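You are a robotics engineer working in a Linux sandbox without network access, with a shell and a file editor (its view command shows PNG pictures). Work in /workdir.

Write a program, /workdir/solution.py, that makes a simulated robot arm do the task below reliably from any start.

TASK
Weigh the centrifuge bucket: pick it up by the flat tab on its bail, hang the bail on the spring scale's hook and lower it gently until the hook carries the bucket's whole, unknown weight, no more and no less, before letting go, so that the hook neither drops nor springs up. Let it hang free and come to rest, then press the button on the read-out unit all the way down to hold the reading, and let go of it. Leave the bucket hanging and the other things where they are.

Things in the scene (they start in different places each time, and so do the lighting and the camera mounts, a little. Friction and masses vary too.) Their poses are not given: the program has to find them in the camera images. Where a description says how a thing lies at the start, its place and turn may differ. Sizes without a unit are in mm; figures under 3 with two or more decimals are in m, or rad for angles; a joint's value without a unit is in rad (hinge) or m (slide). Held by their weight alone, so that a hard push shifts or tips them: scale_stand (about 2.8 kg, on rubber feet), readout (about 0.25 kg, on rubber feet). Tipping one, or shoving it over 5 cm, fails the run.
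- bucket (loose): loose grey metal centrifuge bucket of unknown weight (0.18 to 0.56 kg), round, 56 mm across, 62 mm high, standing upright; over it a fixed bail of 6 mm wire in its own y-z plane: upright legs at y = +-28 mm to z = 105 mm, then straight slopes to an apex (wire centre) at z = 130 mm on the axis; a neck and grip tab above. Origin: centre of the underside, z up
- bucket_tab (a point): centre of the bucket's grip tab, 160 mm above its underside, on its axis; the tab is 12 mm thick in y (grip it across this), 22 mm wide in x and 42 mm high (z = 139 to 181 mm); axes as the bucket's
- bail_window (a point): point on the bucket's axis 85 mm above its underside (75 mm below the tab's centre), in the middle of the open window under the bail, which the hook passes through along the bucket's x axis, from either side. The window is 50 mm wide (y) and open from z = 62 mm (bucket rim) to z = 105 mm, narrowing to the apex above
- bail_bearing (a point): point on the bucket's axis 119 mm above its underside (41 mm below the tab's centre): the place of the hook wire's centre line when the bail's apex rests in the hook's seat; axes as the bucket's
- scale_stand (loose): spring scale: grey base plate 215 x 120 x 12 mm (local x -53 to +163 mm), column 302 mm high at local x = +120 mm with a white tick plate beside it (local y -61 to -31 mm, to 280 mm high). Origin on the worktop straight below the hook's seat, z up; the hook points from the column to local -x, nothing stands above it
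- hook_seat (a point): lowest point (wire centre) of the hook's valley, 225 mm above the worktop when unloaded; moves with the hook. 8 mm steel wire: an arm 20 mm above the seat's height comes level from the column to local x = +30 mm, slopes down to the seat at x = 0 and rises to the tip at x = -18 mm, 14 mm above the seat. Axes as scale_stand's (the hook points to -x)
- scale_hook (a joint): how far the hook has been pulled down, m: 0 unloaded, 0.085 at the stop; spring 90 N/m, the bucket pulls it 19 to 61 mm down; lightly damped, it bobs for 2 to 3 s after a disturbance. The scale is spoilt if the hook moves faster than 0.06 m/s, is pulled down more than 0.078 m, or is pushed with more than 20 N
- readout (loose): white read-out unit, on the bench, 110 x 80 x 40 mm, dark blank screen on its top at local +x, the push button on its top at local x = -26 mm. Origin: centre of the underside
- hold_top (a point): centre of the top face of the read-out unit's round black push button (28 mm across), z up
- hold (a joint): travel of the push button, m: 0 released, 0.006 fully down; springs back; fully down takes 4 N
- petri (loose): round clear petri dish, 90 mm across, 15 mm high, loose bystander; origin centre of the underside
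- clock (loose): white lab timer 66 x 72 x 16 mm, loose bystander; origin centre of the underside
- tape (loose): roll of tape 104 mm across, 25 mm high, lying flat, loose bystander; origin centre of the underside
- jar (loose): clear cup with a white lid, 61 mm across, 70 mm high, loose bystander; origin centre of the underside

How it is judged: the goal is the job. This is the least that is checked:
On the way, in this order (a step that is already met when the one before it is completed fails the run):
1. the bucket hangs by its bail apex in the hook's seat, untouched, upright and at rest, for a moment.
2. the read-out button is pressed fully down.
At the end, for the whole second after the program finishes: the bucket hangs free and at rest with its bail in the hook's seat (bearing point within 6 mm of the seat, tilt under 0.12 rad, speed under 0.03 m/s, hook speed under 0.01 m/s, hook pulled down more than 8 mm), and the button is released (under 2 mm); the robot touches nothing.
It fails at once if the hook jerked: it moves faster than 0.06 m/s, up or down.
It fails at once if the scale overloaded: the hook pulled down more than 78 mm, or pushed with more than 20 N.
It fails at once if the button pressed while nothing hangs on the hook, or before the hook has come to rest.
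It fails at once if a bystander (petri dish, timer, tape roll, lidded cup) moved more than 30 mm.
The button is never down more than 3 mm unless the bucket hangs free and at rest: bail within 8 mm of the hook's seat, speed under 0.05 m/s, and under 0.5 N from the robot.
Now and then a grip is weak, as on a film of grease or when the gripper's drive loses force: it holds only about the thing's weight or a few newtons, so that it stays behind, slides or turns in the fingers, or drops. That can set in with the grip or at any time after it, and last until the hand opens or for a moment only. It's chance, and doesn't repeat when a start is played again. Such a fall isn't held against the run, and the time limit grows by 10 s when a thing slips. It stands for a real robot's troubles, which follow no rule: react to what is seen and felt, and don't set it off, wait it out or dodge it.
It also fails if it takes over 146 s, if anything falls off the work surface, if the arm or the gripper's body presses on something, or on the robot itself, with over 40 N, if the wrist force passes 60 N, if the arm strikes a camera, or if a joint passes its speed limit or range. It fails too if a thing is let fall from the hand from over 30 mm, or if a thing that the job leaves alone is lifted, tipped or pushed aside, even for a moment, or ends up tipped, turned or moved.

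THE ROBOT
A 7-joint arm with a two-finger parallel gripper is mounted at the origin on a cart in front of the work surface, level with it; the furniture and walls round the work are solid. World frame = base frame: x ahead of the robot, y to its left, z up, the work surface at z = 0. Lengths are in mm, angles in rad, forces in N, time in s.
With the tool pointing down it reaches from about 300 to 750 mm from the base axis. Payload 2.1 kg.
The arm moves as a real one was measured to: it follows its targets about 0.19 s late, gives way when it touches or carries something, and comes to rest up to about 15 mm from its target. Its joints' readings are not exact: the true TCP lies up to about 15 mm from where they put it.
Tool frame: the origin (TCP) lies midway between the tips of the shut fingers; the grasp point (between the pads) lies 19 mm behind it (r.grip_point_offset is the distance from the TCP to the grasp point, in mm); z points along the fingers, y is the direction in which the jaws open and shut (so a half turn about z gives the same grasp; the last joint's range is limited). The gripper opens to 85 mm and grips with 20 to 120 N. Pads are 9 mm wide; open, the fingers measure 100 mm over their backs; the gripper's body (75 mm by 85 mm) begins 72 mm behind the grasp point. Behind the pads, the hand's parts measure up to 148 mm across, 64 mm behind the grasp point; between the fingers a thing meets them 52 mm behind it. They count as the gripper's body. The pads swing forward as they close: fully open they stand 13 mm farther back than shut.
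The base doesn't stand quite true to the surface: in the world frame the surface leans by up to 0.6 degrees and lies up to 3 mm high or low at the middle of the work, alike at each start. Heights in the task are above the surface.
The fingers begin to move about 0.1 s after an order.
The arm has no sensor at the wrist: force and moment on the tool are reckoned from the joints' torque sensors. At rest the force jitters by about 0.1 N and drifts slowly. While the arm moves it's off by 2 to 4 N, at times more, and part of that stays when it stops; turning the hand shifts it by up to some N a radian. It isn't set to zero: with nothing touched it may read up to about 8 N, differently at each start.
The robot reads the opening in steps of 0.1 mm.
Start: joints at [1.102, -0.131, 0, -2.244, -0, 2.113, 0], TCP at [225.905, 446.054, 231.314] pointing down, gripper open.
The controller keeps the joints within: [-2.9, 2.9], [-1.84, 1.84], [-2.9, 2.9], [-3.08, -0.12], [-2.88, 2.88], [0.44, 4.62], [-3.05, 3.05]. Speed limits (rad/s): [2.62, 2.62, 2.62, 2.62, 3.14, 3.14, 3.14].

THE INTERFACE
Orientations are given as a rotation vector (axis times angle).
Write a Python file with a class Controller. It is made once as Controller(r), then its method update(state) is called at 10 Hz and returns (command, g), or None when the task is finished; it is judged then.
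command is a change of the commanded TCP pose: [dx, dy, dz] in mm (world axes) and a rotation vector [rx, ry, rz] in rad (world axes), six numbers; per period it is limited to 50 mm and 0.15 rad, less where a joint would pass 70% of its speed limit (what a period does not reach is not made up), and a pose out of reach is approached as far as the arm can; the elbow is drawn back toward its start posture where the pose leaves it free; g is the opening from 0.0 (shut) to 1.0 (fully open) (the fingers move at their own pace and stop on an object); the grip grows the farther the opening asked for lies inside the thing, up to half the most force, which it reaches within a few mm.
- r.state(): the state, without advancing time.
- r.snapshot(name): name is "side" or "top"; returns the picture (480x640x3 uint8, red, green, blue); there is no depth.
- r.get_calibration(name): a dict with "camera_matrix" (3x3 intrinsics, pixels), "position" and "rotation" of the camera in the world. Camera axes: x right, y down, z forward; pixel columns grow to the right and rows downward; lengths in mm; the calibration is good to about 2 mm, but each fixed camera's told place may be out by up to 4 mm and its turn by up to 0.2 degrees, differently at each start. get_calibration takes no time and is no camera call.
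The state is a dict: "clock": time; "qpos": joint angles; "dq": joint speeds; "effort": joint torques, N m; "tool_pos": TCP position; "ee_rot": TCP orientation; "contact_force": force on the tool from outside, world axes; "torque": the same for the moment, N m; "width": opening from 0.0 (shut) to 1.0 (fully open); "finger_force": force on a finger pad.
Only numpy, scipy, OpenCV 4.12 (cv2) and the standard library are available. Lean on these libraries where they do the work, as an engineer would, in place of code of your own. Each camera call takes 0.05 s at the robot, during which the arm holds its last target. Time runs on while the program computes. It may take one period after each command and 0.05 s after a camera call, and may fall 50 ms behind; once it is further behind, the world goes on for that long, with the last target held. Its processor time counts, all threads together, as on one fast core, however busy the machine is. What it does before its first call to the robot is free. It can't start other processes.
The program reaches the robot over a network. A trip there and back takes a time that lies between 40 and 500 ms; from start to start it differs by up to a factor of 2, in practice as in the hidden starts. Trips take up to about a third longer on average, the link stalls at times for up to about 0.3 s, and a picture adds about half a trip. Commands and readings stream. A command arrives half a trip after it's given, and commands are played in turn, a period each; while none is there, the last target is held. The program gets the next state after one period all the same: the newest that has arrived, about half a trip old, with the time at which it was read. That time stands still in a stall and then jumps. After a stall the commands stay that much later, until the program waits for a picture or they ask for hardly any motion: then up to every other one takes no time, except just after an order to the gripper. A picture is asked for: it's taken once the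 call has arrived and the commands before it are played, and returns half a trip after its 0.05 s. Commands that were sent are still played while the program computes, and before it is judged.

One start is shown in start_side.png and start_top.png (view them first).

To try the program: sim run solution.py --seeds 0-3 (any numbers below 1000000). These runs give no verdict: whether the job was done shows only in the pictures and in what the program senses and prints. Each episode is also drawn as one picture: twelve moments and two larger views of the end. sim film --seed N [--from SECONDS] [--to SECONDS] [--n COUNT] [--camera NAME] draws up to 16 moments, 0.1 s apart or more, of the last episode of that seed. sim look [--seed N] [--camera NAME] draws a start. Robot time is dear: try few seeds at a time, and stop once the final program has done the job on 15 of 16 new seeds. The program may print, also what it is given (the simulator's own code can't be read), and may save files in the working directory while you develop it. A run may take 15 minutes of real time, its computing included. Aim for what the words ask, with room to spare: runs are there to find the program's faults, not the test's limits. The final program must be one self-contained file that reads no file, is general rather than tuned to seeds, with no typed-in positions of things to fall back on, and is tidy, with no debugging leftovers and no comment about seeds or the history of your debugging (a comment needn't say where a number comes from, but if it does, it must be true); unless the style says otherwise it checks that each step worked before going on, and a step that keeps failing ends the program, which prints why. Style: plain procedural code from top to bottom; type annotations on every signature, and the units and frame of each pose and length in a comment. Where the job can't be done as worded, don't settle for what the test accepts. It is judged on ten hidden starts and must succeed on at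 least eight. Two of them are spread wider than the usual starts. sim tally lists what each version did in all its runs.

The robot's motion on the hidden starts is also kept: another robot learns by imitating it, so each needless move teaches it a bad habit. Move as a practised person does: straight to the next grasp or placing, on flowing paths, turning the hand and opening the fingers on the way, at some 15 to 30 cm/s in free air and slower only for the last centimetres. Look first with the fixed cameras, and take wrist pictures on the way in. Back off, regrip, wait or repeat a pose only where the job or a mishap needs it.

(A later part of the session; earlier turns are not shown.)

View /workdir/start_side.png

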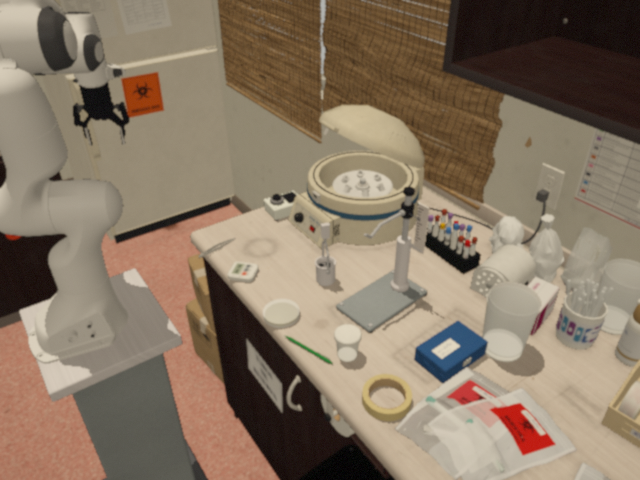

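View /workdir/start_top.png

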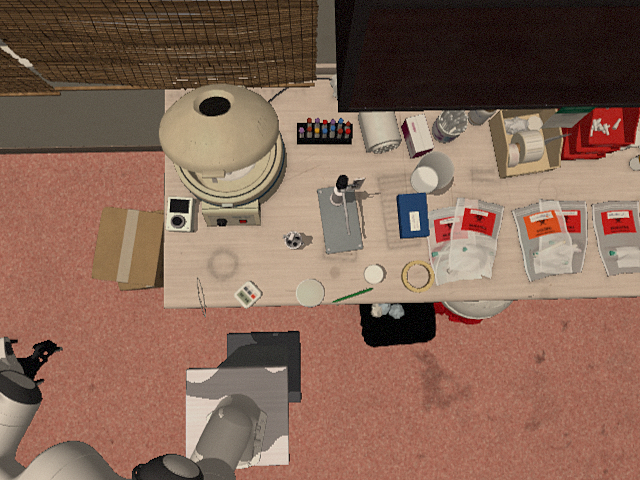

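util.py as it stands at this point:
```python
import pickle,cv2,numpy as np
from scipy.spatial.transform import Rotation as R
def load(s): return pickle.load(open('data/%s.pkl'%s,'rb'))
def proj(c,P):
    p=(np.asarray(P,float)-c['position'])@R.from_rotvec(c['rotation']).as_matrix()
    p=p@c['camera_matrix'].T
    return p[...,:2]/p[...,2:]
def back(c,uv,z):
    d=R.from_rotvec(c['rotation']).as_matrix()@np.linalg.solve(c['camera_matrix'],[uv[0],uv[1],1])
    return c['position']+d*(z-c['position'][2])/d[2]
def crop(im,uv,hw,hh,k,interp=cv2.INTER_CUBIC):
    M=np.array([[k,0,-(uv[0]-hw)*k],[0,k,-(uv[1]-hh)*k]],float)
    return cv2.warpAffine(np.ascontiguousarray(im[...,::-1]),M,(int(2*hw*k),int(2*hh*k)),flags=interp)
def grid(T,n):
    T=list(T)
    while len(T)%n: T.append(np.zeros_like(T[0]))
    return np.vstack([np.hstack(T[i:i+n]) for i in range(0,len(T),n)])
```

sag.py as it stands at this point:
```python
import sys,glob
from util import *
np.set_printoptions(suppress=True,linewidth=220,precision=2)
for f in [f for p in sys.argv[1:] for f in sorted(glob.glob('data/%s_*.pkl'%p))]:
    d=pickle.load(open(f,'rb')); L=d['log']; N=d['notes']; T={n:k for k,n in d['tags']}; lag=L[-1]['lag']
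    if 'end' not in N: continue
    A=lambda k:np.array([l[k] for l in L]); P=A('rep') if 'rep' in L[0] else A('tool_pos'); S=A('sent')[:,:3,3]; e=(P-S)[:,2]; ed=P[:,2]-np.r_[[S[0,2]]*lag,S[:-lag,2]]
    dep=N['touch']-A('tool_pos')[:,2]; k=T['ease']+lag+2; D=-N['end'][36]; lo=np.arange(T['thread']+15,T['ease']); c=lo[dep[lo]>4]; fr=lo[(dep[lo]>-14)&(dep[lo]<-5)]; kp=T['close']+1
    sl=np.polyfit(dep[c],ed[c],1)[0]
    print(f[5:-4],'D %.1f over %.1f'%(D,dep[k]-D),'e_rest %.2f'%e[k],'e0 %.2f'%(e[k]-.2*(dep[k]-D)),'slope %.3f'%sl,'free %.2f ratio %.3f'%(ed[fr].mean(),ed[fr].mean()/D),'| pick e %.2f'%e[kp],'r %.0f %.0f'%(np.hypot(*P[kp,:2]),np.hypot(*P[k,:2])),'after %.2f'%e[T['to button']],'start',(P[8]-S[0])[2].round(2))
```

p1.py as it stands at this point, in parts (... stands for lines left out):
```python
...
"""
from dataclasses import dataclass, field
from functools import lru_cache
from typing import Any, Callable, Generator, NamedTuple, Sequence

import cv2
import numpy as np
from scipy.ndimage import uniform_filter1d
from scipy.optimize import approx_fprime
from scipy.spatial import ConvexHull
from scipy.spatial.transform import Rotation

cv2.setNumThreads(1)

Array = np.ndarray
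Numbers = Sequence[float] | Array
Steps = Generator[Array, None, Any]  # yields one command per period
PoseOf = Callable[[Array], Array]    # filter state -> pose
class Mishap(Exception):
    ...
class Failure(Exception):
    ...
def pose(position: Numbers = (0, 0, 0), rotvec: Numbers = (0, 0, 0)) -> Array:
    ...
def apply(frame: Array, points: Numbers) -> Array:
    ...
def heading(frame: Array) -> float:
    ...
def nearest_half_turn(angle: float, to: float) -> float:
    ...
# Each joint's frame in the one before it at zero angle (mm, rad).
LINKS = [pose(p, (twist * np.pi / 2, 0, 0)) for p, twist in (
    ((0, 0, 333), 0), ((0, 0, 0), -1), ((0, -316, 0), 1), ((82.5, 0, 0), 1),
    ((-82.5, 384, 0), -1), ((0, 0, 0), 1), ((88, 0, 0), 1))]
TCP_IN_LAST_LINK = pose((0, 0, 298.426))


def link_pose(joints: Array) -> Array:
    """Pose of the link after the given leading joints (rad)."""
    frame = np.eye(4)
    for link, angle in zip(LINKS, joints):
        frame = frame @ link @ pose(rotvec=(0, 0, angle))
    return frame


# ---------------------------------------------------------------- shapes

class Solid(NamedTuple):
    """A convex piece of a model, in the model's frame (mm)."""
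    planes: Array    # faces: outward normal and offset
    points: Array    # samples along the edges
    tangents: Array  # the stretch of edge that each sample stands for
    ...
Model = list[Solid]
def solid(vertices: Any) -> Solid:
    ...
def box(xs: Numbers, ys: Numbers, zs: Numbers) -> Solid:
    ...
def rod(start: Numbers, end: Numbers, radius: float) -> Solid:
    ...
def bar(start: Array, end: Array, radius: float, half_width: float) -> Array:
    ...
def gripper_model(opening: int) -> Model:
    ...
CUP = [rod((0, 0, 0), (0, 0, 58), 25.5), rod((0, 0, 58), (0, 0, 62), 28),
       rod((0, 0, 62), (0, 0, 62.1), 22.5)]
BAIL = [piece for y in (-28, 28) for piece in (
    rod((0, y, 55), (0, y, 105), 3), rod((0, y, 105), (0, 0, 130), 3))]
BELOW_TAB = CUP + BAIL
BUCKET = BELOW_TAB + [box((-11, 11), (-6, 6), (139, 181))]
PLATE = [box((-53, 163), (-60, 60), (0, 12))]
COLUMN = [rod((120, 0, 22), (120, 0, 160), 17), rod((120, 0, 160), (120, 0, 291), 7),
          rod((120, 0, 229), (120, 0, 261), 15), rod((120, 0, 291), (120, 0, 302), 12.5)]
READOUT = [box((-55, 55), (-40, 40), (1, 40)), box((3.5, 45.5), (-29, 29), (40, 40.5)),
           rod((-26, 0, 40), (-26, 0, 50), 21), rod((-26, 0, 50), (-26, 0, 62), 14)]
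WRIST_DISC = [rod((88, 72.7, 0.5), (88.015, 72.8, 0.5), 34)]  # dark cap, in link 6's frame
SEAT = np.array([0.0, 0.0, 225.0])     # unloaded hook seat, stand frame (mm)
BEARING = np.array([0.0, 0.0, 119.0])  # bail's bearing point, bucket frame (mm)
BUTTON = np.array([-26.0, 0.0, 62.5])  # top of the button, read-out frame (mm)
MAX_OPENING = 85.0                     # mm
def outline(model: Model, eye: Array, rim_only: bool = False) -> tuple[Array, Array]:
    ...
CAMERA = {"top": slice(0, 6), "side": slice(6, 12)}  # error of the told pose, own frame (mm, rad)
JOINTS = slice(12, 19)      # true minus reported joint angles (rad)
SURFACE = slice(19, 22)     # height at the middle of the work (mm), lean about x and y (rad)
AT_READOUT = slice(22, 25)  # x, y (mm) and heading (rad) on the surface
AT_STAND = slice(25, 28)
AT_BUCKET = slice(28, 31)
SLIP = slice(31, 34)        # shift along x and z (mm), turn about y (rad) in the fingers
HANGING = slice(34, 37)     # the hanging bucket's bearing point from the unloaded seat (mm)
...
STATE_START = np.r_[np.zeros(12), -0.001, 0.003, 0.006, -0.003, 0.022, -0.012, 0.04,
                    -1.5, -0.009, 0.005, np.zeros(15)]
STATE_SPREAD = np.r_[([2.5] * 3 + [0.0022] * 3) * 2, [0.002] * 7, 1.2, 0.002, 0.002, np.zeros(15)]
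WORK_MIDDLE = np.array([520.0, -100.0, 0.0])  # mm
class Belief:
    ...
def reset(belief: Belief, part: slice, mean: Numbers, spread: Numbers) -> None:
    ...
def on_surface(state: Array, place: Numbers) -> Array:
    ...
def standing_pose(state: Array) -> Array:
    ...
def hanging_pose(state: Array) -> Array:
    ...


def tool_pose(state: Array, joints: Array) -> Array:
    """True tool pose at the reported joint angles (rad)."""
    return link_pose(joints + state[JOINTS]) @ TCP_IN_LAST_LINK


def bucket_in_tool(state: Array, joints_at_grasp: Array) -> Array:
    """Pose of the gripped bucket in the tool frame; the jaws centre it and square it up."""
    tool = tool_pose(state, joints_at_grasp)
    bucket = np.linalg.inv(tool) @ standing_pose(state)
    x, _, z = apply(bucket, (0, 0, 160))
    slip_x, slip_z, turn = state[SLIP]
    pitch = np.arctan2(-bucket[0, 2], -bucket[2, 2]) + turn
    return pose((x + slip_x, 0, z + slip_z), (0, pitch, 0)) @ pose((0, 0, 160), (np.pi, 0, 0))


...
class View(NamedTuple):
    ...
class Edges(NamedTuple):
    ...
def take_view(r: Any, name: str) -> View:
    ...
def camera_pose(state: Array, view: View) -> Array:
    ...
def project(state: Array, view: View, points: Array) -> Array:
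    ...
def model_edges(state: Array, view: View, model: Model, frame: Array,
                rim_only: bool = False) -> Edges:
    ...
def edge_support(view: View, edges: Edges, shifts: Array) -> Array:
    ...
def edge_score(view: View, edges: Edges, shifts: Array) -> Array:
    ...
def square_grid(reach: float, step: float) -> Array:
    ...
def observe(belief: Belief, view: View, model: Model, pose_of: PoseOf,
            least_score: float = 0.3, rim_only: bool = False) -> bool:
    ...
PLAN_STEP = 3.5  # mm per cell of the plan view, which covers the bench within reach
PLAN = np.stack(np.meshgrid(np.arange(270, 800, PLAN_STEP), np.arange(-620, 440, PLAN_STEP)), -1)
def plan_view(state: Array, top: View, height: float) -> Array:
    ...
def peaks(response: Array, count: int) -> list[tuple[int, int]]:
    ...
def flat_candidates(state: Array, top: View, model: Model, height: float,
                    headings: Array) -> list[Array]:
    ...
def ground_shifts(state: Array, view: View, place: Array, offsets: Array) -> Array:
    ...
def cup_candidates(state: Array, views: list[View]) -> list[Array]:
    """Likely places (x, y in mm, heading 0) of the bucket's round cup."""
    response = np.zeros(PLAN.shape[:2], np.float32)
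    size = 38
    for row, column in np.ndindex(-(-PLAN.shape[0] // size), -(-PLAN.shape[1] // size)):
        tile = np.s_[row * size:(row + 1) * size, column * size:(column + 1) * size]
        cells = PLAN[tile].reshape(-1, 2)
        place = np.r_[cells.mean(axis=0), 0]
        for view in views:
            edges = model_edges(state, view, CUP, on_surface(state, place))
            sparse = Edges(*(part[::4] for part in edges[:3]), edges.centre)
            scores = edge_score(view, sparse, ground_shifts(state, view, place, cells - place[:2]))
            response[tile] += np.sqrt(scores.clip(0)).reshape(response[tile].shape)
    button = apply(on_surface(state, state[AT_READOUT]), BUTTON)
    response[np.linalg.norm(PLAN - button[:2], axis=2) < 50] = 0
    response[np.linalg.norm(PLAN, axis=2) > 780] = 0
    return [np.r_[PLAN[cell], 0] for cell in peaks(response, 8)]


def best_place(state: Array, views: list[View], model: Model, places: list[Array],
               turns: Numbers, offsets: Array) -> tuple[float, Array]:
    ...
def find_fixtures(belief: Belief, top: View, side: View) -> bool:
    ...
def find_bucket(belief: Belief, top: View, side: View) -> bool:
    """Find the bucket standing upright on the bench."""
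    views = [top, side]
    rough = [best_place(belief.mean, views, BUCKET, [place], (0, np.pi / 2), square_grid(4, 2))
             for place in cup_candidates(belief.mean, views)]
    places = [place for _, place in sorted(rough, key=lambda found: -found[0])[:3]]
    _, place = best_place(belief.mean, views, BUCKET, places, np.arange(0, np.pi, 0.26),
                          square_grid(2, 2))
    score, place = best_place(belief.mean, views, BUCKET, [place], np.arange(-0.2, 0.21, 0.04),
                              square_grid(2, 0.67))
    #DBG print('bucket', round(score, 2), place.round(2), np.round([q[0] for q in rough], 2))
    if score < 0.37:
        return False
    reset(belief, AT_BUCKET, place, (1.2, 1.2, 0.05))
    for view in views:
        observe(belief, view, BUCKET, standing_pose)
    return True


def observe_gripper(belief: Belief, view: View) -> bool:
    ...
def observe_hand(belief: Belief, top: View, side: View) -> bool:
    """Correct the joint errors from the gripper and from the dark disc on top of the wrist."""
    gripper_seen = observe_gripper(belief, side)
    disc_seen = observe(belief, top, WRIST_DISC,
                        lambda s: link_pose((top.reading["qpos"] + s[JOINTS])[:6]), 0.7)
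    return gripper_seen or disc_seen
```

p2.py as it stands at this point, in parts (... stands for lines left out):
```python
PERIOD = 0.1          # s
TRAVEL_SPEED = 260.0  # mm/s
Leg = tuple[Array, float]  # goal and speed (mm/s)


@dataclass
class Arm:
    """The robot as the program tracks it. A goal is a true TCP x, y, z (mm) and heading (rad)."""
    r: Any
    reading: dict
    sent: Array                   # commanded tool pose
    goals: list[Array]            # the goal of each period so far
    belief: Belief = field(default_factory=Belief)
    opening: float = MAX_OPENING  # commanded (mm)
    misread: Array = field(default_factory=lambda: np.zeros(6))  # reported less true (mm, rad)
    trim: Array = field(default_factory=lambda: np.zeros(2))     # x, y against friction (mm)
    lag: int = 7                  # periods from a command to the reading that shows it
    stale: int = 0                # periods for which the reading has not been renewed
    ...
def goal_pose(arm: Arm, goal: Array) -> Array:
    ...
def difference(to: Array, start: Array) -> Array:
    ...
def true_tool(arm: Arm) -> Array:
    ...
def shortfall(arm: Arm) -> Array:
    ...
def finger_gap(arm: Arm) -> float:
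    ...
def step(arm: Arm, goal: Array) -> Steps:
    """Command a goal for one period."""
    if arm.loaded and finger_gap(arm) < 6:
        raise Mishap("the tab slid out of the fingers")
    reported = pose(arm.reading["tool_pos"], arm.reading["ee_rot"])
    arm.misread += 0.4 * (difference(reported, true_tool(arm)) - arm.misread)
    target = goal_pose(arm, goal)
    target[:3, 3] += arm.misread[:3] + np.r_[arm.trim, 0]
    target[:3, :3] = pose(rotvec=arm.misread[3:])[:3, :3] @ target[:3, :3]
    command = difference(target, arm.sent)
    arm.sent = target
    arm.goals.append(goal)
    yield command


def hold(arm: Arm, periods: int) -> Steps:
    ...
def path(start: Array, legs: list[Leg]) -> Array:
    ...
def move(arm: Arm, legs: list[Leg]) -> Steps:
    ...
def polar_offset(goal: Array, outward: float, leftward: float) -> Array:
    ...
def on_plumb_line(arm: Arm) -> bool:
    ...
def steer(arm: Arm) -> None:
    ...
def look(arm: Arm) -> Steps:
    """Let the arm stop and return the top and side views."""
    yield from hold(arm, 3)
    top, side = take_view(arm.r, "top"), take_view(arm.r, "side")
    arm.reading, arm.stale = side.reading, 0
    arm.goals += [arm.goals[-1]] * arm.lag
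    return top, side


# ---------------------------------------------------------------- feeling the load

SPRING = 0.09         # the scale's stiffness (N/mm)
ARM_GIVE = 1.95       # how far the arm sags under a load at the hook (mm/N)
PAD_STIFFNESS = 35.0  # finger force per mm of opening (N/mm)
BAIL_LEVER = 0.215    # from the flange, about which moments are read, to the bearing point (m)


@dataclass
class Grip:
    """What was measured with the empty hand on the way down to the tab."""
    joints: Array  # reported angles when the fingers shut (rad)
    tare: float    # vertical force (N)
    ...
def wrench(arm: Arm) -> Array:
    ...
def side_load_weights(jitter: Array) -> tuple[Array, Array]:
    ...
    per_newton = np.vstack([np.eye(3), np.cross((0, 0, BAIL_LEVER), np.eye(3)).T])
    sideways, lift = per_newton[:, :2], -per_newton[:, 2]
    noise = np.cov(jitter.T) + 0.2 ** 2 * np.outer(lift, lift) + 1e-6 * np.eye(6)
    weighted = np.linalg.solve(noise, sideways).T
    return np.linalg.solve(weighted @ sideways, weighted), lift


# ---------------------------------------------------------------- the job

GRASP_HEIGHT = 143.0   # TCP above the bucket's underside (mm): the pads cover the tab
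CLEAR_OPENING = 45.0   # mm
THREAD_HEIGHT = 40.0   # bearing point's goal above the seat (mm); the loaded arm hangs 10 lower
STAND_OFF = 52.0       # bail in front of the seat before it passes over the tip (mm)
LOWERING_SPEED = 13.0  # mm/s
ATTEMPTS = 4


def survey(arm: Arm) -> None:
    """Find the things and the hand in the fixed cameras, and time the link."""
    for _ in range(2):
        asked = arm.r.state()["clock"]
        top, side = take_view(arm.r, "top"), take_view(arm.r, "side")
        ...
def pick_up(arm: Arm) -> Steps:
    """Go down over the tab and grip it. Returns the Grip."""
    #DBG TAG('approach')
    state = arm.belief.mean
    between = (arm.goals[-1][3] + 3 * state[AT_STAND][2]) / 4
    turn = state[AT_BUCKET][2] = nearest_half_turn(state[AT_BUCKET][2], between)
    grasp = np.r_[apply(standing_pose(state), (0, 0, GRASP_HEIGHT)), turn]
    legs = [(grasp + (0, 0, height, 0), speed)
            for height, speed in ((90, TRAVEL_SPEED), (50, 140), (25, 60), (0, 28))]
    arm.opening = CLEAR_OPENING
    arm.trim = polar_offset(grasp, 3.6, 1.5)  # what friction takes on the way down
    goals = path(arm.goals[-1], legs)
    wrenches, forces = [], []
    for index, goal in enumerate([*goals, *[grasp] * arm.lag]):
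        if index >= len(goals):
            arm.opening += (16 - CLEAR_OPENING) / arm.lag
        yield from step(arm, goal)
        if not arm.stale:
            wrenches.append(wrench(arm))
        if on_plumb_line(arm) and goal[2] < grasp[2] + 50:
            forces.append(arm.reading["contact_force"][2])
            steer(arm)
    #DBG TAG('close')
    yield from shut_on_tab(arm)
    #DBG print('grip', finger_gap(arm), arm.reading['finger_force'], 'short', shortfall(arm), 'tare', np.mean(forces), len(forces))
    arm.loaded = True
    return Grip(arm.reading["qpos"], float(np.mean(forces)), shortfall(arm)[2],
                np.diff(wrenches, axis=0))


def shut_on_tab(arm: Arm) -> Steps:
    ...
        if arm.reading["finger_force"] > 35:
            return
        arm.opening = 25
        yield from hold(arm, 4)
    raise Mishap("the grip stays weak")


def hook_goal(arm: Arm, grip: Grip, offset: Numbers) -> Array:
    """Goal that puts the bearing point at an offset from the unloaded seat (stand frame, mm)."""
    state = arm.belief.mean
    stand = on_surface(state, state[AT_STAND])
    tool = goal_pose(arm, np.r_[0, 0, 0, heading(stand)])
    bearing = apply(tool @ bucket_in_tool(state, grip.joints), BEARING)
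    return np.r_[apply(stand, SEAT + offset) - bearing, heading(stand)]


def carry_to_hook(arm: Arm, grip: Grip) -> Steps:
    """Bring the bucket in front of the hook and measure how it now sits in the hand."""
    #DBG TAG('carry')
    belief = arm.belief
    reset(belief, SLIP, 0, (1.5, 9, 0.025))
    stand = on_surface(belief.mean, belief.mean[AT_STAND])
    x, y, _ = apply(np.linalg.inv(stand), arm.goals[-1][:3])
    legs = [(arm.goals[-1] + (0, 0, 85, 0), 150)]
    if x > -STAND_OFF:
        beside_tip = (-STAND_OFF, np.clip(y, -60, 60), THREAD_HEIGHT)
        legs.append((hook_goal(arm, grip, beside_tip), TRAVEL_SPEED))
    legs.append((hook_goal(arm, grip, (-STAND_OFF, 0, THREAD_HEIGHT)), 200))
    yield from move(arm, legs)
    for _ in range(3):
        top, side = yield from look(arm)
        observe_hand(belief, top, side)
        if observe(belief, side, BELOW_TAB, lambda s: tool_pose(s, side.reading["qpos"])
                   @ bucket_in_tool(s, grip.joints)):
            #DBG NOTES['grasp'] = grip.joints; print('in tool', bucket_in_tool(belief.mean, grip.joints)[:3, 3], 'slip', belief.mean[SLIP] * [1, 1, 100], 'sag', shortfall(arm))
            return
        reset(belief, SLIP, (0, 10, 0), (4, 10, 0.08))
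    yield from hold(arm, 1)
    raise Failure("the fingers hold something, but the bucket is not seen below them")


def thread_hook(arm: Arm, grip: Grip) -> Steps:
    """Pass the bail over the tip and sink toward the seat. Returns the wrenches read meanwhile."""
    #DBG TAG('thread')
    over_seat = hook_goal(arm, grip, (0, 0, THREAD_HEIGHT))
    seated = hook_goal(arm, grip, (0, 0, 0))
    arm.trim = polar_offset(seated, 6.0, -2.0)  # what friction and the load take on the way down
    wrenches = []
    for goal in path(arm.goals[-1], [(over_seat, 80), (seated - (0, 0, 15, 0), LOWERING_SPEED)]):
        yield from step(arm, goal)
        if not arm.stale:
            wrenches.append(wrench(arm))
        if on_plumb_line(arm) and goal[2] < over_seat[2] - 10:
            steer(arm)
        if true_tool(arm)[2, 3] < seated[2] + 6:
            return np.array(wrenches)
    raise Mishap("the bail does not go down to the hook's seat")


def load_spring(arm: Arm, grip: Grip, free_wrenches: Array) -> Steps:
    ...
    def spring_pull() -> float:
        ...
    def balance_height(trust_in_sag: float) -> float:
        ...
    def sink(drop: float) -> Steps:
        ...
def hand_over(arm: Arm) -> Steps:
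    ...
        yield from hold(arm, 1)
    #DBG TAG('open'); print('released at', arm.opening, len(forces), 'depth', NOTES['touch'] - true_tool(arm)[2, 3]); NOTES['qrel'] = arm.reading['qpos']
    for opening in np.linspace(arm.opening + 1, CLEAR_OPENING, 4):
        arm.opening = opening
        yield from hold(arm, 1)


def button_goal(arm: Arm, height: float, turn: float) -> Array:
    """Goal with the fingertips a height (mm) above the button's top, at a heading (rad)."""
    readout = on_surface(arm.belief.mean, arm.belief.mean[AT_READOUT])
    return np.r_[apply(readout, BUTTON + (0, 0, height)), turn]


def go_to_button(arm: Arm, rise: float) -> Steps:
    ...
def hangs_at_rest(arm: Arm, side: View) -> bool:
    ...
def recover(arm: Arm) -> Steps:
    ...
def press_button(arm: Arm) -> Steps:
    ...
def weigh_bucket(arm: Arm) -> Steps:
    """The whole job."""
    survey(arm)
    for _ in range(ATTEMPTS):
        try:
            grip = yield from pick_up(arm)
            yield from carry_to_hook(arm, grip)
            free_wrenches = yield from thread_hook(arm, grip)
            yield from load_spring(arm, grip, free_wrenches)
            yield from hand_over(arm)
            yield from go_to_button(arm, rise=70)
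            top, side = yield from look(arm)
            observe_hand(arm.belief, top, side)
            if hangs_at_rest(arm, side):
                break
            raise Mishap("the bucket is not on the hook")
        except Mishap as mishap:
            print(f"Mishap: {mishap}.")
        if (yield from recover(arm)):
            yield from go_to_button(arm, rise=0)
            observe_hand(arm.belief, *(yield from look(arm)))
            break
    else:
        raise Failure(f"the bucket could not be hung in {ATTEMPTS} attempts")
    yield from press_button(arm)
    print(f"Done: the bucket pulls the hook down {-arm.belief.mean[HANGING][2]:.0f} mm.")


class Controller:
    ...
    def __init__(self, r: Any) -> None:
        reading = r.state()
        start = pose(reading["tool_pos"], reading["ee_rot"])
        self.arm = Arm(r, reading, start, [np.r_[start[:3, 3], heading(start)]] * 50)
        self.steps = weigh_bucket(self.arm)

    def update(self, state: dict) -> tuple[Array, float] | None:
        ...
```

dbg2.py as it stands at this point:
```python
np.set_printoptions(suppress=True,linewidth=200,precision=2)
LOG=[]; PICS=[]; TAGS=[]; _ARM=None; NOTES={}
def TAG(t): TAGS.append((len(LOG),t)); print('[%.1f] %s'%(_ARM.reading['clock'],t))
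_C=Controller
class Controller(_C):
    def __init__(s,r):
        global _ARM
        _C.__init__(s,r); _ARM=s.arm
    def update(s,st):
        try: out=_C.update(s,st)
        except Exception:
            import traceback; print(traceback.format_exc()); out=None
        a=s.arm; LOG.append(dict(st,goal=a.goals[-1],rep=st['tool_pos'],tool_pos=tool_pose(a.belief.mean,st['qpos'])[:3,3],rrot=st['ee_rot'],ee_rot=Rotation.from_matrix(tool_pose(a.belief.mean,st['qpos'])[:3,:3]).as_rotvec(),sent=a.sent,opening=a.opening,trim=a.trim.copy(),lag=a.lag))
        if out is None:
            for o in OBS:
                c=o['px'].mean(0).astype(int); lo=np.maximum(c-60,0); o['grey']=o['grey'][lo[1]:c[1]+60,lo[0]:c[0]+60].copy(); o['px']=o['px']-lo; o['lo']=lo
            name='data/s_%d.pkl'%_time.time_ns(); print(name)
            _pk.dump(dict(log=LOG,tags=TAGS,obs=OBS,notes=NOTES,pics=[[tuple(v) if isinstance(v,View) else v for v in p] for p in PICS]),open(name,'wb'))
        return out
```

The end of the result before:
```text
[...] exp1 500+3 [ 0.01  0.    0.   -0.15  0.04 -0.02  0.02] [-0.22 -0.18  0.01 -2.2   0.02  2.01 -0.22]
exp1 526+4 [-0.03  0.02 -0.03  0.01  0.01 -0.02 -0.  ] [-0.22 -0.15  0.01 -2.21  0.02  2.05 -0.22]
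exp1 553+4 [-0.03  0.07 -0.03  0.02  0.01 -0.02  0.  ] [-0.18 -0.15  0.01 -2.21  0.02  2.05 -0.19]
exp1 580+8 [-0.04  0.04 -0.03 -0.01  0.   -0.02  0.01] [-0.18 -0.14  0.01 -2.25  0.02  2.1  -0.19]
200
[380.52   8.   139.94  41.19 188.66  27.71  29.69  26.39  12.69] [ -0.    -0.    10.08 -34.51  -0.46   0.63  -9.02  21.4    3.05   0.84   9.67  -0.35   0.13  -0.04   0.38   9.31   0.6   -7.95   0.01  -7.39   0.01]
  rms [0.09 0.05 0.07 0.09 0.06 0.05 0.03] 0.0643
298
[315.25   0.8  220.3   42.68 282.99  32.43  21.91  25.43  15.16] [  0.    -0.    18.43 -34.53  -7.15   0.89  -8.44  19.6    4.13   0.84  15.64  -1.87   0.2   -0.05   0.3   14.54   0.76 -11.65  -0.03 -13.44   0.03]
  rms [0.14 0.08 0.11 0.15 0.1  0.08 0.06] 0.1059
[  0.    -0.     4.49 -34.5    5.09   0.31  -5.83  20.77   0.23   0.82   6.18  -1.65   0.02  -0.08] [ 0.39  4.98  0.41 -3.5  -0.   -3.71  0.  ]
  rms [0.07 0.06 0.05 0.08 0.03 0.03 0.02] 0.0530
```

```bash
cd /workdir; cat > fitg.py <<'E'
import sys,glob,os
from util import *
import p1
from p1 import pose,apply,LINKS,TCP_IN_LAST_LINK
from scipy.optimize import least_squares
from scipy.linalg import null_space
np.set_printoptions(suppress=True,linewidth=220,precision=2)
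def link_frames(q):
    F=[np.eye(4)]
    for l,a in zip(LINKS,q): F.append(F[-1]@l@pose(rotvec=(0,0,a)))
    return np.array(F[1:])
def JT(F,reach):
    ax=F[:,:3,2]; return np.c_[np.cross(ax,(apply(F[-1],(0,0,reach))-F[:,:3,3])/1000),ax]
KC=np.repeat([400,15.],3); KJ=np.array([40,30,50,25,35,25,10.])
def prep(l,S):
    F=link_frames(l['qpos']); fl=JT(F,107); tcp=JT(F,298.426); P=F[-1]@TCP_IN_LAST_LINK
    dx=np.r_[(S[:3,3]-P[:3,3])/1000,R.from_matrix(S[:3,:3]@P[:3,:3].T).as_rotvec()]
    e=np.linalg.pinv(tcp.T)@dx
    t=l['effort']+fl@np.r_[l['contact_force'],l['torque']]-fl@(KC*(e@fl))-KJ*e
    return F,t,np.c_[JT(F,322)[:,:3],KJ*null_space(tcp.T)[:,0]/40]
def grav(F,p):
    m=np.c_[np.r_[0,0,p[:12]].reshape(7,2),np.zeros(7)]; w=np.cumsum(np.einsum('nij,nj->ni',F[:,:3,:3],m)[::-1],0)[::-1]
    return np.cross(F[:,:3,2],w)@np.r_[p[19:21]/100,1]+p[12:19]
def collect(names):
    X=[]
    for f in names:
        d=load(f); L=d['log']; N=d['notes']; T={n:k for k,n in d['tags']}
        if 'end' not in N or 'press' not in T: continue
        for name,k in (('look',T['thread']+1),('open',T['to button']+1),('btn',T['press']+1)):
            if f=='c_7' and name=='open': continue
            pr=[prep(L[j],L[k-3]['sent']) for j in range(k,k+3)]
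            X.append(dict(run=f,name=name,F=pr[1][0],t=np.mean([a[1] for a in pr],0),B=pr[1][2],load=-N['end'][36]*.09*(name=='look'),w={'look':.6,'open':1,'btn':.5}[name]))
    return X
if __name__=='__main__':
    X=collect([f[5:-4] for p in sys.argv[1:] for f in sorted(glob.glob('data/%s_*.pkl'%p))])
    L=load('exp1')[0]
    for k in (293,320,365,390,434,469,500,526,553,580):
        pr=[prep(L[j],pose(L[k]['cmd'],L[k]['cR'])) for j in range(k,k+3)]
        X.append(dict(run='exp1',name='rest',F=pr[1][0],t=np.mean([a[1] for a in pr],0),B=pr[1][2],load=0,w=.3))
    def res(x,p):
        r=x['t']-grav(x['F'],p)+x['B'][:,2]*x['load']; n=x['B'][:,3]/np.linalg.norm(x['B'][:,3]); return r-n*(n@r)
    for tilt in (100,.1):
        ridge=np.r_[[.02,.001,.01,.02,.02,.001,.02,.02,.02,.02,.05,.05],[.1]*7,tilt,tilt]
        p=least_squares(lambda p:np.r_[np.concatenate([x['w']*res(x,p) for x in X]),ridge*p],np.zeros(21)).x
        print(p[:12],p[12:19],p[19:],np.std([res(x,p) for x in X],0))
        for n in ('look','open','btn','rest'):
            Y=[x for x in X if x['name']==n]; E=np.array([np.linalg.lstsq(x['B'],x['t']-grav(x['F'],p),rcond=None)[0][:3]+(0,0,x['load']) for x in Y])
            print(n,E.mean(0),E.std(0),E[:,2])
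    pickle.dump(p,open('grav.pkl','wb')); print(p.round(3).tolist())
E
OMP_NUM_THREADS=1 python3 fitg.py a b c
```

```text
[ -0.19 -34.4    9.35   0.43  -3.25  20.38  -1.96   0.9    2.6   -2.4    0.05  -0.1 ] [ 0.37  0.43  0.35  0.52 -0.12 -0.15  0.01] [-0.  0.] [0.08 0.07 0.05 0.09 0.03 0.04 0.02]
look [ 0.08 -0.05  0.05] [0.13 0.1  0.17] [ 0.15 -0.13  0.08  0.15  0.01 -0.26  0.18  0.31  0.16 -0.26  0.13  0.08]
open [-0.08  0.02  0.01] [0.09 0.07 0.05] [-0.02  0.08  0.01 -0.01 -0.01 -0.03  0.1  -0.   -0.1   0.06  0.02]
btn [ 0.09  0.12 -0.1 ] [0.08 0.07 0.06] [-0.04  0.02 -0.11 -0.06 -0.18 -0.1  -0.17 -0.13 -0.1  -0.05 -0.12 -0.13]
rest [ 0.03  0.16 -0.06] [0.06 0.07 0.05] [ 0.02 -0.12  0.01  0.   -0.06 -0.03 -0.11 -0.06 -0.05 -0.15]
[  1.68 -34.34   6.81   0.31  -4.1   20.48  -1.35   0.82   2.53  -2.13   0.07  -0.07] [ 0.05  0.2   0.13  0.42 -0.02 -0.1   0.01] [-0.62  1.23] [0.04 0.05 0.03 0.08 0.03 0.03 0.02]
look [ 0.09 -0.08  0.04] [0.11 0.08 0.14] [ 0.12 -0.09  0.12  0.13 -0.01 -0.21  0.1   0.28  0.14 -0.21  0.04  0.04]
open [-0.04  0.03  0.  ] [0.06 0.07 0.05] [-0.02  0.09  0.03 -0.02 -0.02 -0.    0.07 -0.02 -0.12  0.02  0.  ]
btn [ 0.04  0.01 -0.04] [0.06 0.05 0.07] [ 0.02  0.07 -0.05 -0.03 -0.06  0.03 -0.12 -0.1   0.01  0.07 -0.13 -0.14]
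rest [-0.01  0.08 -0.03] [0.04 0.07 0.05] [ 0.02 -0.12  0.01  0.02 -0.06 -0.03 -0.08 -0.01  0.01 -0.08]
[1.679, -34.337, 6.813, 0.31, -4.099, 20.476, -1.347, 0.816, 2.534, -2.126, 0.072, -0.068, 0.051, 0.205, 0.13, 0.422, -0.018, -0.103, 0.007, -0.622, 1.232]
```

```bash
cd /workdir; cp p1.py p1_c.py; cp p2.py p2_c.py; cat t13.py t4.py; python3 - <<'E'
import re
s=open('p1.py').read()
old=s[s.index('def link_pose('):s.index('# ---------------------------------------------------------------- shapes')]
s=s.replace(old,'''def link_poses(joints: Array) -> Array:
    """Poses of the seven links at the joint angles (rad)."""
    frames = [np.eye(4)]
    for link, angle in zip(LINKS, joints):
        frames.append(frames[-1] @ link @ pose(rotvec=(0, 0, angle)))
    return np.array(frames[1:])


''')
s=s.replace('link_pose(joints + state[JOINTS]) @','link_poses(joints + state[JOINTS])[-1] @')
s=s.replace('link_pose((top.reading["qpos"] + s[JOINTS])[:6])','link_poses(top.reading["qpos"] + s[JOINTS])[5]')
s=s.replace('from scipy.ndimage','from scipy.linalg import null_space\nfrom scipy.ndimage')
s+='#DBG link_pose = lambda q: link_poses(q)[-1]\n'
open('p1.py','w').write(s)

s=open('p2.py').read()
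s=s.replace('''    sent: Array                   # commanded tool pose
''','''    targets: list[Array]          # the commanded tool pose of each period so far
''')
s=s.replace('''    command = difference(target, arm.sent)
    arm.sent = target
    arm.goals.append(goal)
    yield command
''','''    arm.targets.append(target)
    arm.goals.append(goal)
    yield difference(target, arm.targets[-2])
''')
s=s.replace('''    arm.goals += [arm.goals[-1]] * arm.lag
''','''    arm.goals += [arm.goals[-1]] * arm.lag
    arm.targets += [arm.targets[-1]] * arm.lag
''')
s=s.replace('Arm(r, reading, start, [np','Arm(r, reading, [start] * 50, [np')
a=s.index('SPRING = 0.09'); b=s.index('# ---------------------------------------------------------------- the job')
s=s[:a]+'''# The arm's drives, identified from its joint torques at rest.
FLANGE_STIFFNESS = np.repeat([400.0, 15.0], 3)                  # N/m, N m/rad
JOINT_STIFFNESS = np.array([40.0, 30, 50, 25, 35, 25, 10])      # N m/rad
LINK_MOMENTS = np.array([  # weight times lever, in each link's frame (N m)
    (0, 0, 0), (1.679, -34.337, 0), (6.813, 0.310, 0), (-4.099, 20.476, 0),
    (-1.347, 0.816, 0), (2.534, -2.126, 0), (0.072, -0.068, 0)])
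TORQUE_OFFSETS = np.array([0.051, 0.205, 0.130, 0.422, -0.018, -0.103, 0.007])  # N m
UP = np.array([-0.0062, 0.0123, 1.0])


def torques_per_wrench(links: Array, reach: float) -> Array:
    """7x6 matrix from a force (N) and moment (N m) at a reach (mm) along the last link."""
    axes = links[:, :3, 2]
    levers = (apply(links[-1], (0, 0, reach)) - links[:, :3, 3]) / 1000
    return np.hstack([np.cross(axes, levers), axes])


def force_on_bail(arm: Arm) -> Array:
    """Force on the hand and bucket from outside, weight included (N, world axes).

    The force reading is off by newtons, but the joint torques share its error.
    Their sum, less what the drives exert against gravity and the tracking
    error, leaves the true force. It is good to about 0.1 N while the arm rests.
    """
    reading = arm.reading
    links = link_poses(reading["qpos"])
    flange, tcp, bail = (torques_per_wrench(links, reach) for reach in (107, 298.4, 322))
    behind = difference(arm.targets[-arm.lag - arm.stale], links[-1] @ TCP_IN_LAST_LINK)
    error = np.linalg.pinv(tcp.T) @ np.r_[behind[:3] / 1000, behind[3:]]
    tracking = flange @ (FLANGE_STIFFNESS * (error @ flange)) + JOINT_STIFFNESS * error
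    moments = np.einsum("nij,nj->ni", links[:, :3, :3], LINK_MOMENTS)
    gravity = np.cross(links[:, :3, 2], np.cumsum(moments[::-1], axis=0)[::-1]) @ UP
    sensed = reading["effort"] + flange @ np.r_[reading["contact_force"], reading["torque"]]
    elbow = JOINT_STIFFNESS * null_space(tcp.T)[:, 0]  # its tracking error is unknown
    torques = sensed - TORQUE_OFFSETS - gravity - tracking
    return np.linalg.lstsq(np.c_[bail[:, :3], elbow], torques, rcond=None)[0][:3]


'''+s[b:]
s=s.replace('''ATTEMPTS = 4
''','''SPRING = 0.09          # the scale's stiffness (N/mm)
ARM_GIVE = 1.95        # how far the arm sags under a load at the hook (mm/N)
PAD_STIFFNESS = 35.0   # finger force per mm of opening (N/mm)
ATTEMPTS = 4
''')
s=s.replace('"""Go down over the tab and grip it. Returns the Grip."""','"""Go down over the tab and grip it. Returns the joint angles at the grasp (rad)."""')
s=s.replace('''    wrenches, forces = [], []
''','').replace('''        if not arm.stale:
            wrenches.append(wrench(arm))
''','').replace('''            forces.append(arm.reading["contact_force"][2])
''','').replace(", 'tare', np.mean(forces), len(forces))",")")
s=s.replace('''    return Grip(arm.reading["qpos"], float(np.mean(forces)), shortfall(arm)[2],
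                np.diff(wrenches, axis=0))
''','''    return arm.reading["qpos"]
''')
s=s.replace('grip: Grip','grasp: Array').replace('grip.joints','grasp').replace('(arm, grip','(arm, grasp')
a=s.index('def thread_hook('); b=s.index('def button_goal(')
s=s[:a]+'''def thread_hook(arm: Arm, grasp: Array) -> Steps:
    """Pass the bail over the tip and sink until it is about to touch the seat."""
    #DBG TAG('thread')
    over_seat = hook_goal(arm, grasp, (0, 0, THREAD_HEIGHT))
    seated = hook_goal(arm, grasp, (0, 0, 0))
    arm.trim = polar_offset(seated, 6.0, -2.0)  # what friction and the load take on the way down
    for goal in path(arm.goals[-1], [(over_seat, 80), (seated - (0, 0, 15, 0), LOWERING_SPEED)]):
        yield from step(arm, goal)
        if on_plumb_line(arm) and goal[2] < over_seat[2] - 10:
            steer(arm)
        if true_tool(arm)[2, 3] < seated[2] + 6:
            return
    raise Mishap("the bail does not go down to the hook's seat")


def sink(arm: Arm, drop: float) -> Steps:
    """Lower the goal (mm) for a period, giving way to side force. Returns the force (N)."""
    force = force_on_bail(arm)
    if not arm.stale:
        arm.trim += 1.2 / arm.lag * force[:2].clip(-2, 2)
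    arm.trim += polar_offset(arm.goals[-1], -0.04 * drop, 0)  # unloaded, the arm reaches out
    yield from step(arm, arm.goals[-1] - (0, 0, drop, 0))
    return force


def load_spring(arm: Arm, grasp: Array, weight: float) -> Steps:
    """Lower until the spring carries the bucket, of about this weight (N), and the hand nothing."""
    #DBG TAG('load')
    touch = hook_goal(arm, grasp, (0, 0, 0))[2]
    #DBG NOTES['touch'] = touch; print('weight', weight, weight / SPRING)
    balance = touch - np.clip(weight, 1.5, 5.6) / SPRING
    felt = [balance] * 5  # where the force says the balance lies; rough while the arm moves
    while arm.goals[-1][2] > max(balance + 3, np.median(felt[-5:]) - 7):
        height = min(true_tool(arm)[2, 3], touch)
        force = yield from sink(arm, LOWERING_SPEED * PERIOD)
        felt.append(height + force[2] / SPRING)
    #DBG TAG('feel'); print('felt - balance', np.array(felt[5::3]) - balance)
    direction = 1.0
    for _ in range(7):
        forces = []
        while len(forces) < arm.lag + 6 or arm.stale:
            forces.append((yield from sink(arm, 0)))
        *side_force, lift = np.mean(forces[-5:], axis=0)
        #DBG print('  rest force', np.mean(forces[-5:], axis=0), np.std(forces[-5:], axis=0), 'depth %.1f' % (touch - true_tool(arm)[2, 3]), 'xy', (true_tool(arm)[:3, 3] - arm.goals[-1][:3]) @ true_tool(arm)[:3, :2])
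        if abs(lift) < 0.12 and np.linalg.norm(side_force) < 0.8:
            break
        drop = -lift * (1 / SPRING + ARM_GIVE)
        if touch - true_tool(arm)[2, 3] - lift / SPRING > 70:
            raise Mishap("the hook does not take the weight")
        if drop * direction < -1.5:  # turning back takes up the joints' friction first
            direction = -direction
            drop += 4 * direction
        periods = int(abs(drop) / (LOWERING_SPEED * PERIOD)) + 1
        for _ in range(periods):
            yield from sink(arm, drop / periods)
    else:
        raise Mishap("the load in the hand does not come to nothing")


def hand_over(arm: Arm) -> Steps:
    """Ease the grip so slowly that any last trace of load slides onto the hook, then open."""
    #DBG TAG('ease')
    arm.loaded = False
    arm.opening = 11.8  # mm: a light grip on the 12 mm tab
    yield from hold(arm, arm.lag)
    openings = [arm.opening] * 50
    least_rate = 0.5 / PAD_STIFFNESS  # mm/s
    while arm.opening < CLEAR_OPENING:
        force = arm.reading["finger_force"]
        expected = force - PAD_STIFFNESS * (arm.opening - openings[-arm.lag - arm.stale])
        if force < 20 and expected < 1.5:
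            least_rate *= 1.12 if force > 0.25 else 1.6
        rate = max(1.8 * (min(expected, 15) - 0.4) / PAD_STIFFNESS, least_rate)
        arm.opening = min(arm.opening + rate * PERIOD, CLEAR_OPENING)
        openings.append(arm.opening)
        yield from hold(arm, 1)
    #DBG TAG('open'); print('released', len(openings) - 50, 'depth', NOTES['touch'] - true_tool(arm)[2, 3], force_on_bail(arm)); NOTES['qrel'] = arm.reading['qpos']


'''+s[b:]
s=s.replace('''            grip = yield from pick_up(arm)
''','''            grasp = yield from pick_up(arm)
''').replace('''            free_wrenches = yield from thread_hook(arm, grasp)
            yield from load_spring(arm, grasp, free_wrenches)
''','''            weight = -force_on_bail(arm)[2]
            yield from thread_hook(arm, grasp)
            yield from load_spring(arm, grasp, weight)
''')
open('p2.py','w').write(s)
s=open('dbg2.py').read().replace('sent=a.sent','sent=a.targets[-1],fb=force_on_bail(a)'); open('dbg2.py','w').write(s)
E
grep -n -i "grip\b" p2.py
```

```text
from util import load,grid; from fr import FR
exec(open('p1.py').read())
np.set_printoptions(suppress=True,linewidth=200,precision=2)
for s in range(20):
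    d=load(s); b=Belief(); V=[take_view(FR(d),n) for n in ('top','side')]; find_fixtures(b,*V); x=b.mean; out=[]
    plan=plan_view(x,V[0],50); bench=np.percentile(plan,70); inner=cv2.GaussianBlur(plan,(0,0),3)
    for p in cup_candidates(x,V):
        sc,p=best_place(x,V,BUCKET,[p],np.arange(0,3.14,.26),square_grid(4,2)); i,j=((p[:2]-PLAN[0,0])/PLAN_STEP).round().astype(int)
        out.append((sc,[float(edge_score(v,model_edges(x,v,BUCKET,on_surface(x,p)),np.zeros((1,2)))[0].round(2)) for v in V],p[:2].round(),inner[min(j,302),min(i,151)]/bench))
    out.sort(key=lambda o:-o[0]); print(s,' | '.join('%.2f %s %s %.2f'%o for o in out[:4]))
import sys,time
from util import load,grid; from fr import FR
exec(open('p1.py').read().replace('#DBG ','')+open('dbg.py').read())
np.set_printoptions(suppress=True,linewidth=200,precision=2)
A={}
for s in range(20):
    QUIET=True; OBS.clear()
    d=load(s); b=Belief(); top,side=[take_view(FR(d),n) for n in ('top','side')]
    ok=find_fixtures(b,top,side); ok2=find_bucket(b,top,side); ok3=[observe_gripper(b,v) for v in (side,top)]
    reset(b,HANGING,(0,0,-40),(2.5,2.5,9)); fp=observe(b,side,BELOW_TAB,hanging_pose,.36)
    print(s,ok,ok2,ok3,'false hang',fp,round(OBS[-1]['score'],2))
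    for o in OBS: A.setdefault((o['name'],o['view']),[]).append(np.r_[o['score'],o['shift'],np.sqrt(np.diag(o['spread']))])
for k,v in A.items(): print(k,np.mean(v,0),np.std(v,0)[:3],'min score %.2f'%np.min(v,0)[0])
187:    """Go down over the tab and grip it. Returns the joint angles at the grasp (rad)."""
206:    #DBG print('grip', finger_gap(arm), arm.reading['finger_force'], 'short', shortfall(arm))
212:    """Shut the fingers, anew if the grip comes out weak."""
227:    raise Mishap("the grip stays weak")
324:    """Ease the grip so slowly that any last trace of load slides onto the hook, then open."""
327:    arm.opening = 11.8  # mm: a light grip on the 12 mm tab
```

```bash
cd /workdir; python3 - <<'E'
s=open('p1.py').read()
old=s[s.index('    button = apply(on_surface(state, state[AT_READOUT]), BUTTON)\n'):s.index('    response[np.linalg.norm(PLAN, axis=2) > 780]')]
s=s.replace(old,'''    plan = plan_view(state, views[0], 50)
    response[cv2.GaussianBlur(plan, (0, 0), 3) > 0.95 * np.percentile(plan, 70)] = 0
    response[np.linalg.norm(PLAN - state[AT_READOUT][:2], axis=2) < 62] = 0
''')
s=s.replace('''    """Likely places (x, y in mm, heading 0) of the bucket's round cup."""''','''    """Likely places (x, y in mm, heading 0) of the round cup, which is darker than the bench.

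    The first view must be the top one.
    """''')
s=s.replace('if score < 0.37:','if score < 0.33:')
open('p1.py','w').write(s)
E
OMP_NUM_THREADS=1 python3 t13.py; OMP_NUM_THREADS=1 python3 t4.py | grep -v fixture | grep -v '^[0-9]* True True .True, True. false hang False'
```

```text
0 0.39 [0.49, 0.29] [494. 134.] 0.71 | 0.33 [0.51, 0.15] [ 324. -448.] 0.93 | 0.31 [0.5, 0.13] [ 319. -504.] 0.85 | 0.28 [0.32, 0.23] [618.  28.] 0.67
1 0.51 [0.61, 0.4] [540. 162.] 0.67 | 0.33 [0.51, 0.16] [ 322. -450.] 0.91 | 0.31 [0.46, 0.15] [ 319. -412.] 0.35 | 0.29 [0.39, 0.18] [ 323. -505.] 0.86
2 0.47 [0.57, 0.37] [538. 186.] 0.74 | 0.38 [0.43, 0.33] [499.  73.] 0.96 | 0.35 [0.55, 0.14] [ 324. -452.] 0.91 | 0.31 [0.48, 0.14] [ 320. -505.] 0.84
3 0.51 [0.61, 0.4] [555. 159.] 0.68 | 0.34 [0.51, 0.16] [ 326. -458.] 0.91 | 0.33 [0.53, 0.13] [ 321. -420.] 0.37 | 0.33 [0.47, 0.18] [ 321. -513.] 0.84
4 0.57 [0.74, 0.41] [442. 182.] 0.64 | 0.33 [0.49, 0.16] [ 322. -452.] 0.89 | 0.32 [0.52, 0.12] [ 320. -414.] 0.35 | 0.32 [0.48, 0.16] [ 319. -506.] 0.82
5 0.50 [0.54, 0.46] [ 572. -135.] 0.72 | 0.33 [0.52, 0.16] [ 318. -452.] 0.89 | 0.32 [0.5, 0.14] [ 317. -415.] 0.33 | 0.29 [0.35, 0.22] [617.  32.] 0.61
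6 0.47 [0.47, 0.46] [ 515. -111.] 0.78 | 0.32 [0.48, 0.16] [ 324. -456.] 0.91 | 0.30 [0.43, 0.16] [ 322. -512.] 0.83 | 0.29 [0.43, 0.14] [ 320. -417.] 0.56
7 0.64 [0.63, 0.67] [471. -32.] 0.69 | 0.31 [0.39, 0.24] [738. 131.] 0.87 | 0.31 [0.47, 0.15] [ 328. -448.] 0.89 | 0.30 [0.5, 0.09] [ 322. -412.] 0.39
8 0.51 [0.57, 0.45] [532.  -7.] 0.70 | 0.33 [0.52, 0.13] [ 318. -452.] 0.91 | 0.30 [0.35, 0.24] [616.  28.] 0.62 | 0.28 [0.34, 0.22] [620. -46.] 0.74
9 0.56 [0.58, 0.53] [531.  -2.] 0.71 | 0.34 [0.56, 0.13] [ 319. -452.] 0.90 | 0.29 [0.36, 0.23] [ 671. -351.] 0.56 | 0.28 [0.44, 0.12] [ 319. -510.] 0.79
10 0.44 [0.57, 0.32] [613. 154.] 0.74 | 0.32 [0.51, 0.13] [ 322. -448.] 0.93 | 0.28 [0.34, 0.22] [616.  34.] 0.72 | 0.28 [0.44, 0.11] [ 319. -503.] 0.86
11 0.54 [0.65, 0.44] [532. -25.] 0.68 | 0.32 [0.54, 0.1] [ 318. -450.] 0.96 | 0.31 [0.5, 0.12] [ 312. -504.] 0.88 | 0.30 [0.48, 0.12] [ 314. -415.] 0.36
12 0.54 [0.58, 0.51] [496.  21.] 0.70 | 0.33 [0.51, 0.14] [ 322. -450.] 0.90 | 0.30 [0.46, 0.14] [ 320. -510.] 0.78 | 0.29 [0.35, 0.23] [618. -42.] 0.71
13 0.51 [0.48, 0.53] [ 518. -218.] 0.84 | 0.31 [0.45, 0.16] [ 328. -458.] 0.93 | 0.31 [0.31, 0.3] [596.  36.] 0.83 | 0.29 [0.41, 0.17] [ 323. -516.] 0.86
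14 0.49 [0.56, 0.42] [443. -20.] 0.71 | 0.34 [0.54, 0.14] [ 321. -450.] 0.90 | 0.32 [0.49, 0.14] [ 317. -413.] 0.36 | 0.30 [0.5, 0.1] [ 314. -503.] 0.84
15 0.56 [0.48, 0.64] [ 459. -154.] 0.82 | 0.32 [0.48, 0.15] [ 320. -454.] 0.90 | 0.29 [0.32, 0.26] [615.  29.] 0.70 | 0.28 [0.42, 0.15] [ 320. -512.] 0.81
16 0.59 [0.7, 0.48] [536.  84.] 0.67 | 0.33 [0.47, 0.17] [ 322. -458.] 0.91 | 0.30 [0.46, 0.14] [ 317. -512.] 0.82 | 0.30 [0.35, 0.25] [616.  28.] 0.60
17 0.43 [0.42, 0.44] [ 532. -128.] 0.80 | 0.31 [0.36, 0.26] [615.  33.] 0.71 | 0.30 [0.45, 0.15] [ 324. -450.] 0.93 | 0.28 [0.42, 0.15] [ 320. -506.] 0.86
18 0.51 [0.53, 0.49] [501. -12.] 0.69 | 0.33 [0.49, 0.17] [ 320. -454.] 0.92 | 0.31 [0.46, 0.16] [ 317. -414.] 0.35 | 0.30 [0.35, 0.26] [617.  32.] 0.65
19 0.50 [0.48, 0.51] [ 508. -178.] 0.80 | 0.34 [0.52, 0.15] [ 324. -452.] 0.91 | 0.32 [0.47, 0.17] [ 319. -508.] 0.83 | 0.29 [0.41, 0.17] [388. -38.] 0.95
bucket 0.4 [494.5  134.     2.64] [0.37 0.3  0.19 0.3  0.24 0.2  0.21 0.18]
bucket 0.52 [539.51 163.85   0.38] [0.48 0.3  0.24 0.21 0.25 0.26 0.29 0.21]
bucket 0.48 [538.18 187.18   0.78] [0.41 0.34 0.31 0.2  0.3  0.24 0.21 0.19]
bucket 0.52 [555.67 159.01   2.12] [0.43 0.31 0.32 0.25 0.27 0.25 0.18 0.22]
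bucket 0.59 [442.18 181.51   1.61] [0.58 0.29 0.23 0.22 0.31 0.29 0.25 0.18]
bucket 0.51 [ 571.17 -137.      2.19] [0.45 0.31 0.21 0.27 0.22 0.25 0.21 0.27]
bucket 0.47 [ 515.01 -110.32    2.12] [0.39 0.29 0.29 0.22 0.2  0.18 0.18 0.23]
bucket 0.66 [470.34 -32.83   4.43] [0.6  0.26 0.3  0.24 0.24 0.27 0.27 0.17]
bucket 0.51 [533.18  -6.98   3.91] [0.43 0.3  0.21 0.24 0.27 0.28 0.18 0.19]
bucket 0.56 [531.01  -1.99   1.83] [0.51 0.32 0.27 0.24 0.19 0.21 0.28 0.25]
bucket 0.46 [612.34 153.51   0.36] [0.4  0.29 0.19 0.26 0.27 0.2  0.26 0.23]
bucket 0.55 [532.51 -24.99   4.39] [0.48 0.3  0.23 0.31 0.27 0.22 0.25 0.26]
bucket 0.58 [496.67  25.02   1.75] [0.5  0.3  0.21 0.29 0.28 0.19 0.24 0.27]
bucket 0.52 [ 519.18 -215.98    1.95] [0.45 0.28 0.23 0.24 0.29 0.29 0.24 0.22]
bucket 0.5 [443.68 -19.99   1.95] [0.46 0.31 0.25 0.21 0.28 0.2  0.26 0.27]
bucket 0.57 [ 458.34 -154.49    3.95] [0.42 0.29 0.22 0.18 0.27 0.26 0.21 0.27]
bucket 0.6 [535.34  84.18   2.69] [0.45 0.3  0.21 0.27 0.23 0.21 0.22 0.29]
bucket 0.47 [ 530.01 -129.32    4.07] [0.34 0.27 0.27 0.18 0.26 0.28 0.2  0.19]
bucket 0.56 [502.35 -14.16   4.51] [0.48 0.23 0.32 0.27 0.21 0.29 0.21 0.26]
bucket 0.5 [ 510.84 -174.16    4.09] [0.39 0.3  0.21 0.31 0.25 0.26 0.21 0.29]
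('READOUT', 'top') [ 0.92 -0.01  0.01  1.85  1.83] [0.05 0.03 0.04] min score 0.85
('READOUT', 'side') [ 0.7  -0.28  0.29  1.84  1.67] [0.07 1.47 1.17] min score 0.54
('PLATE', 'top') [0.77 0.02 0.09 1.51 1.48] [0.05 0.46 0.26] min score 0.68
('COLUMN', 'top') [ 0.72  0.22 -0.24  0.41  0.35] [0.07 0.58 0.43] min score 0.63
('PLATE', 'side') [ 0.65  0.48 -0.58  0.61  0.52] [0.06 0.82 0.59] min score 0.55
('COLUMN', 'side') [ 0.6  -0.16 -0.71  0.35  0.31] [0.05 0.48 0.58] min score 0.50
('BUCKET', 'top') [0.6  0.   0.11 0.82 0.81] [0.07 0.26 0.23] min score 0.48
('BUCKET', 'side') [ 0.48  0.07 -0.07  0.43  0.33] [0.08 0.44 0.54] min score 0.32
('GRIP', 'side') [ 0.88  0.23 -0.46  0.83  0.81] [0.03 0.85 0.69] min score 0.82
('GRIP', 'top') [ 0.72 -0.31 -0.24  0.77  0.66] [0.03 0.78 0.65] min score 0.67
('BELOW_TAB', 'side') [ 0.1   0.02 -0.37  1.11  3.09] [0.03 1.26 3.  ] min score 0.04
```

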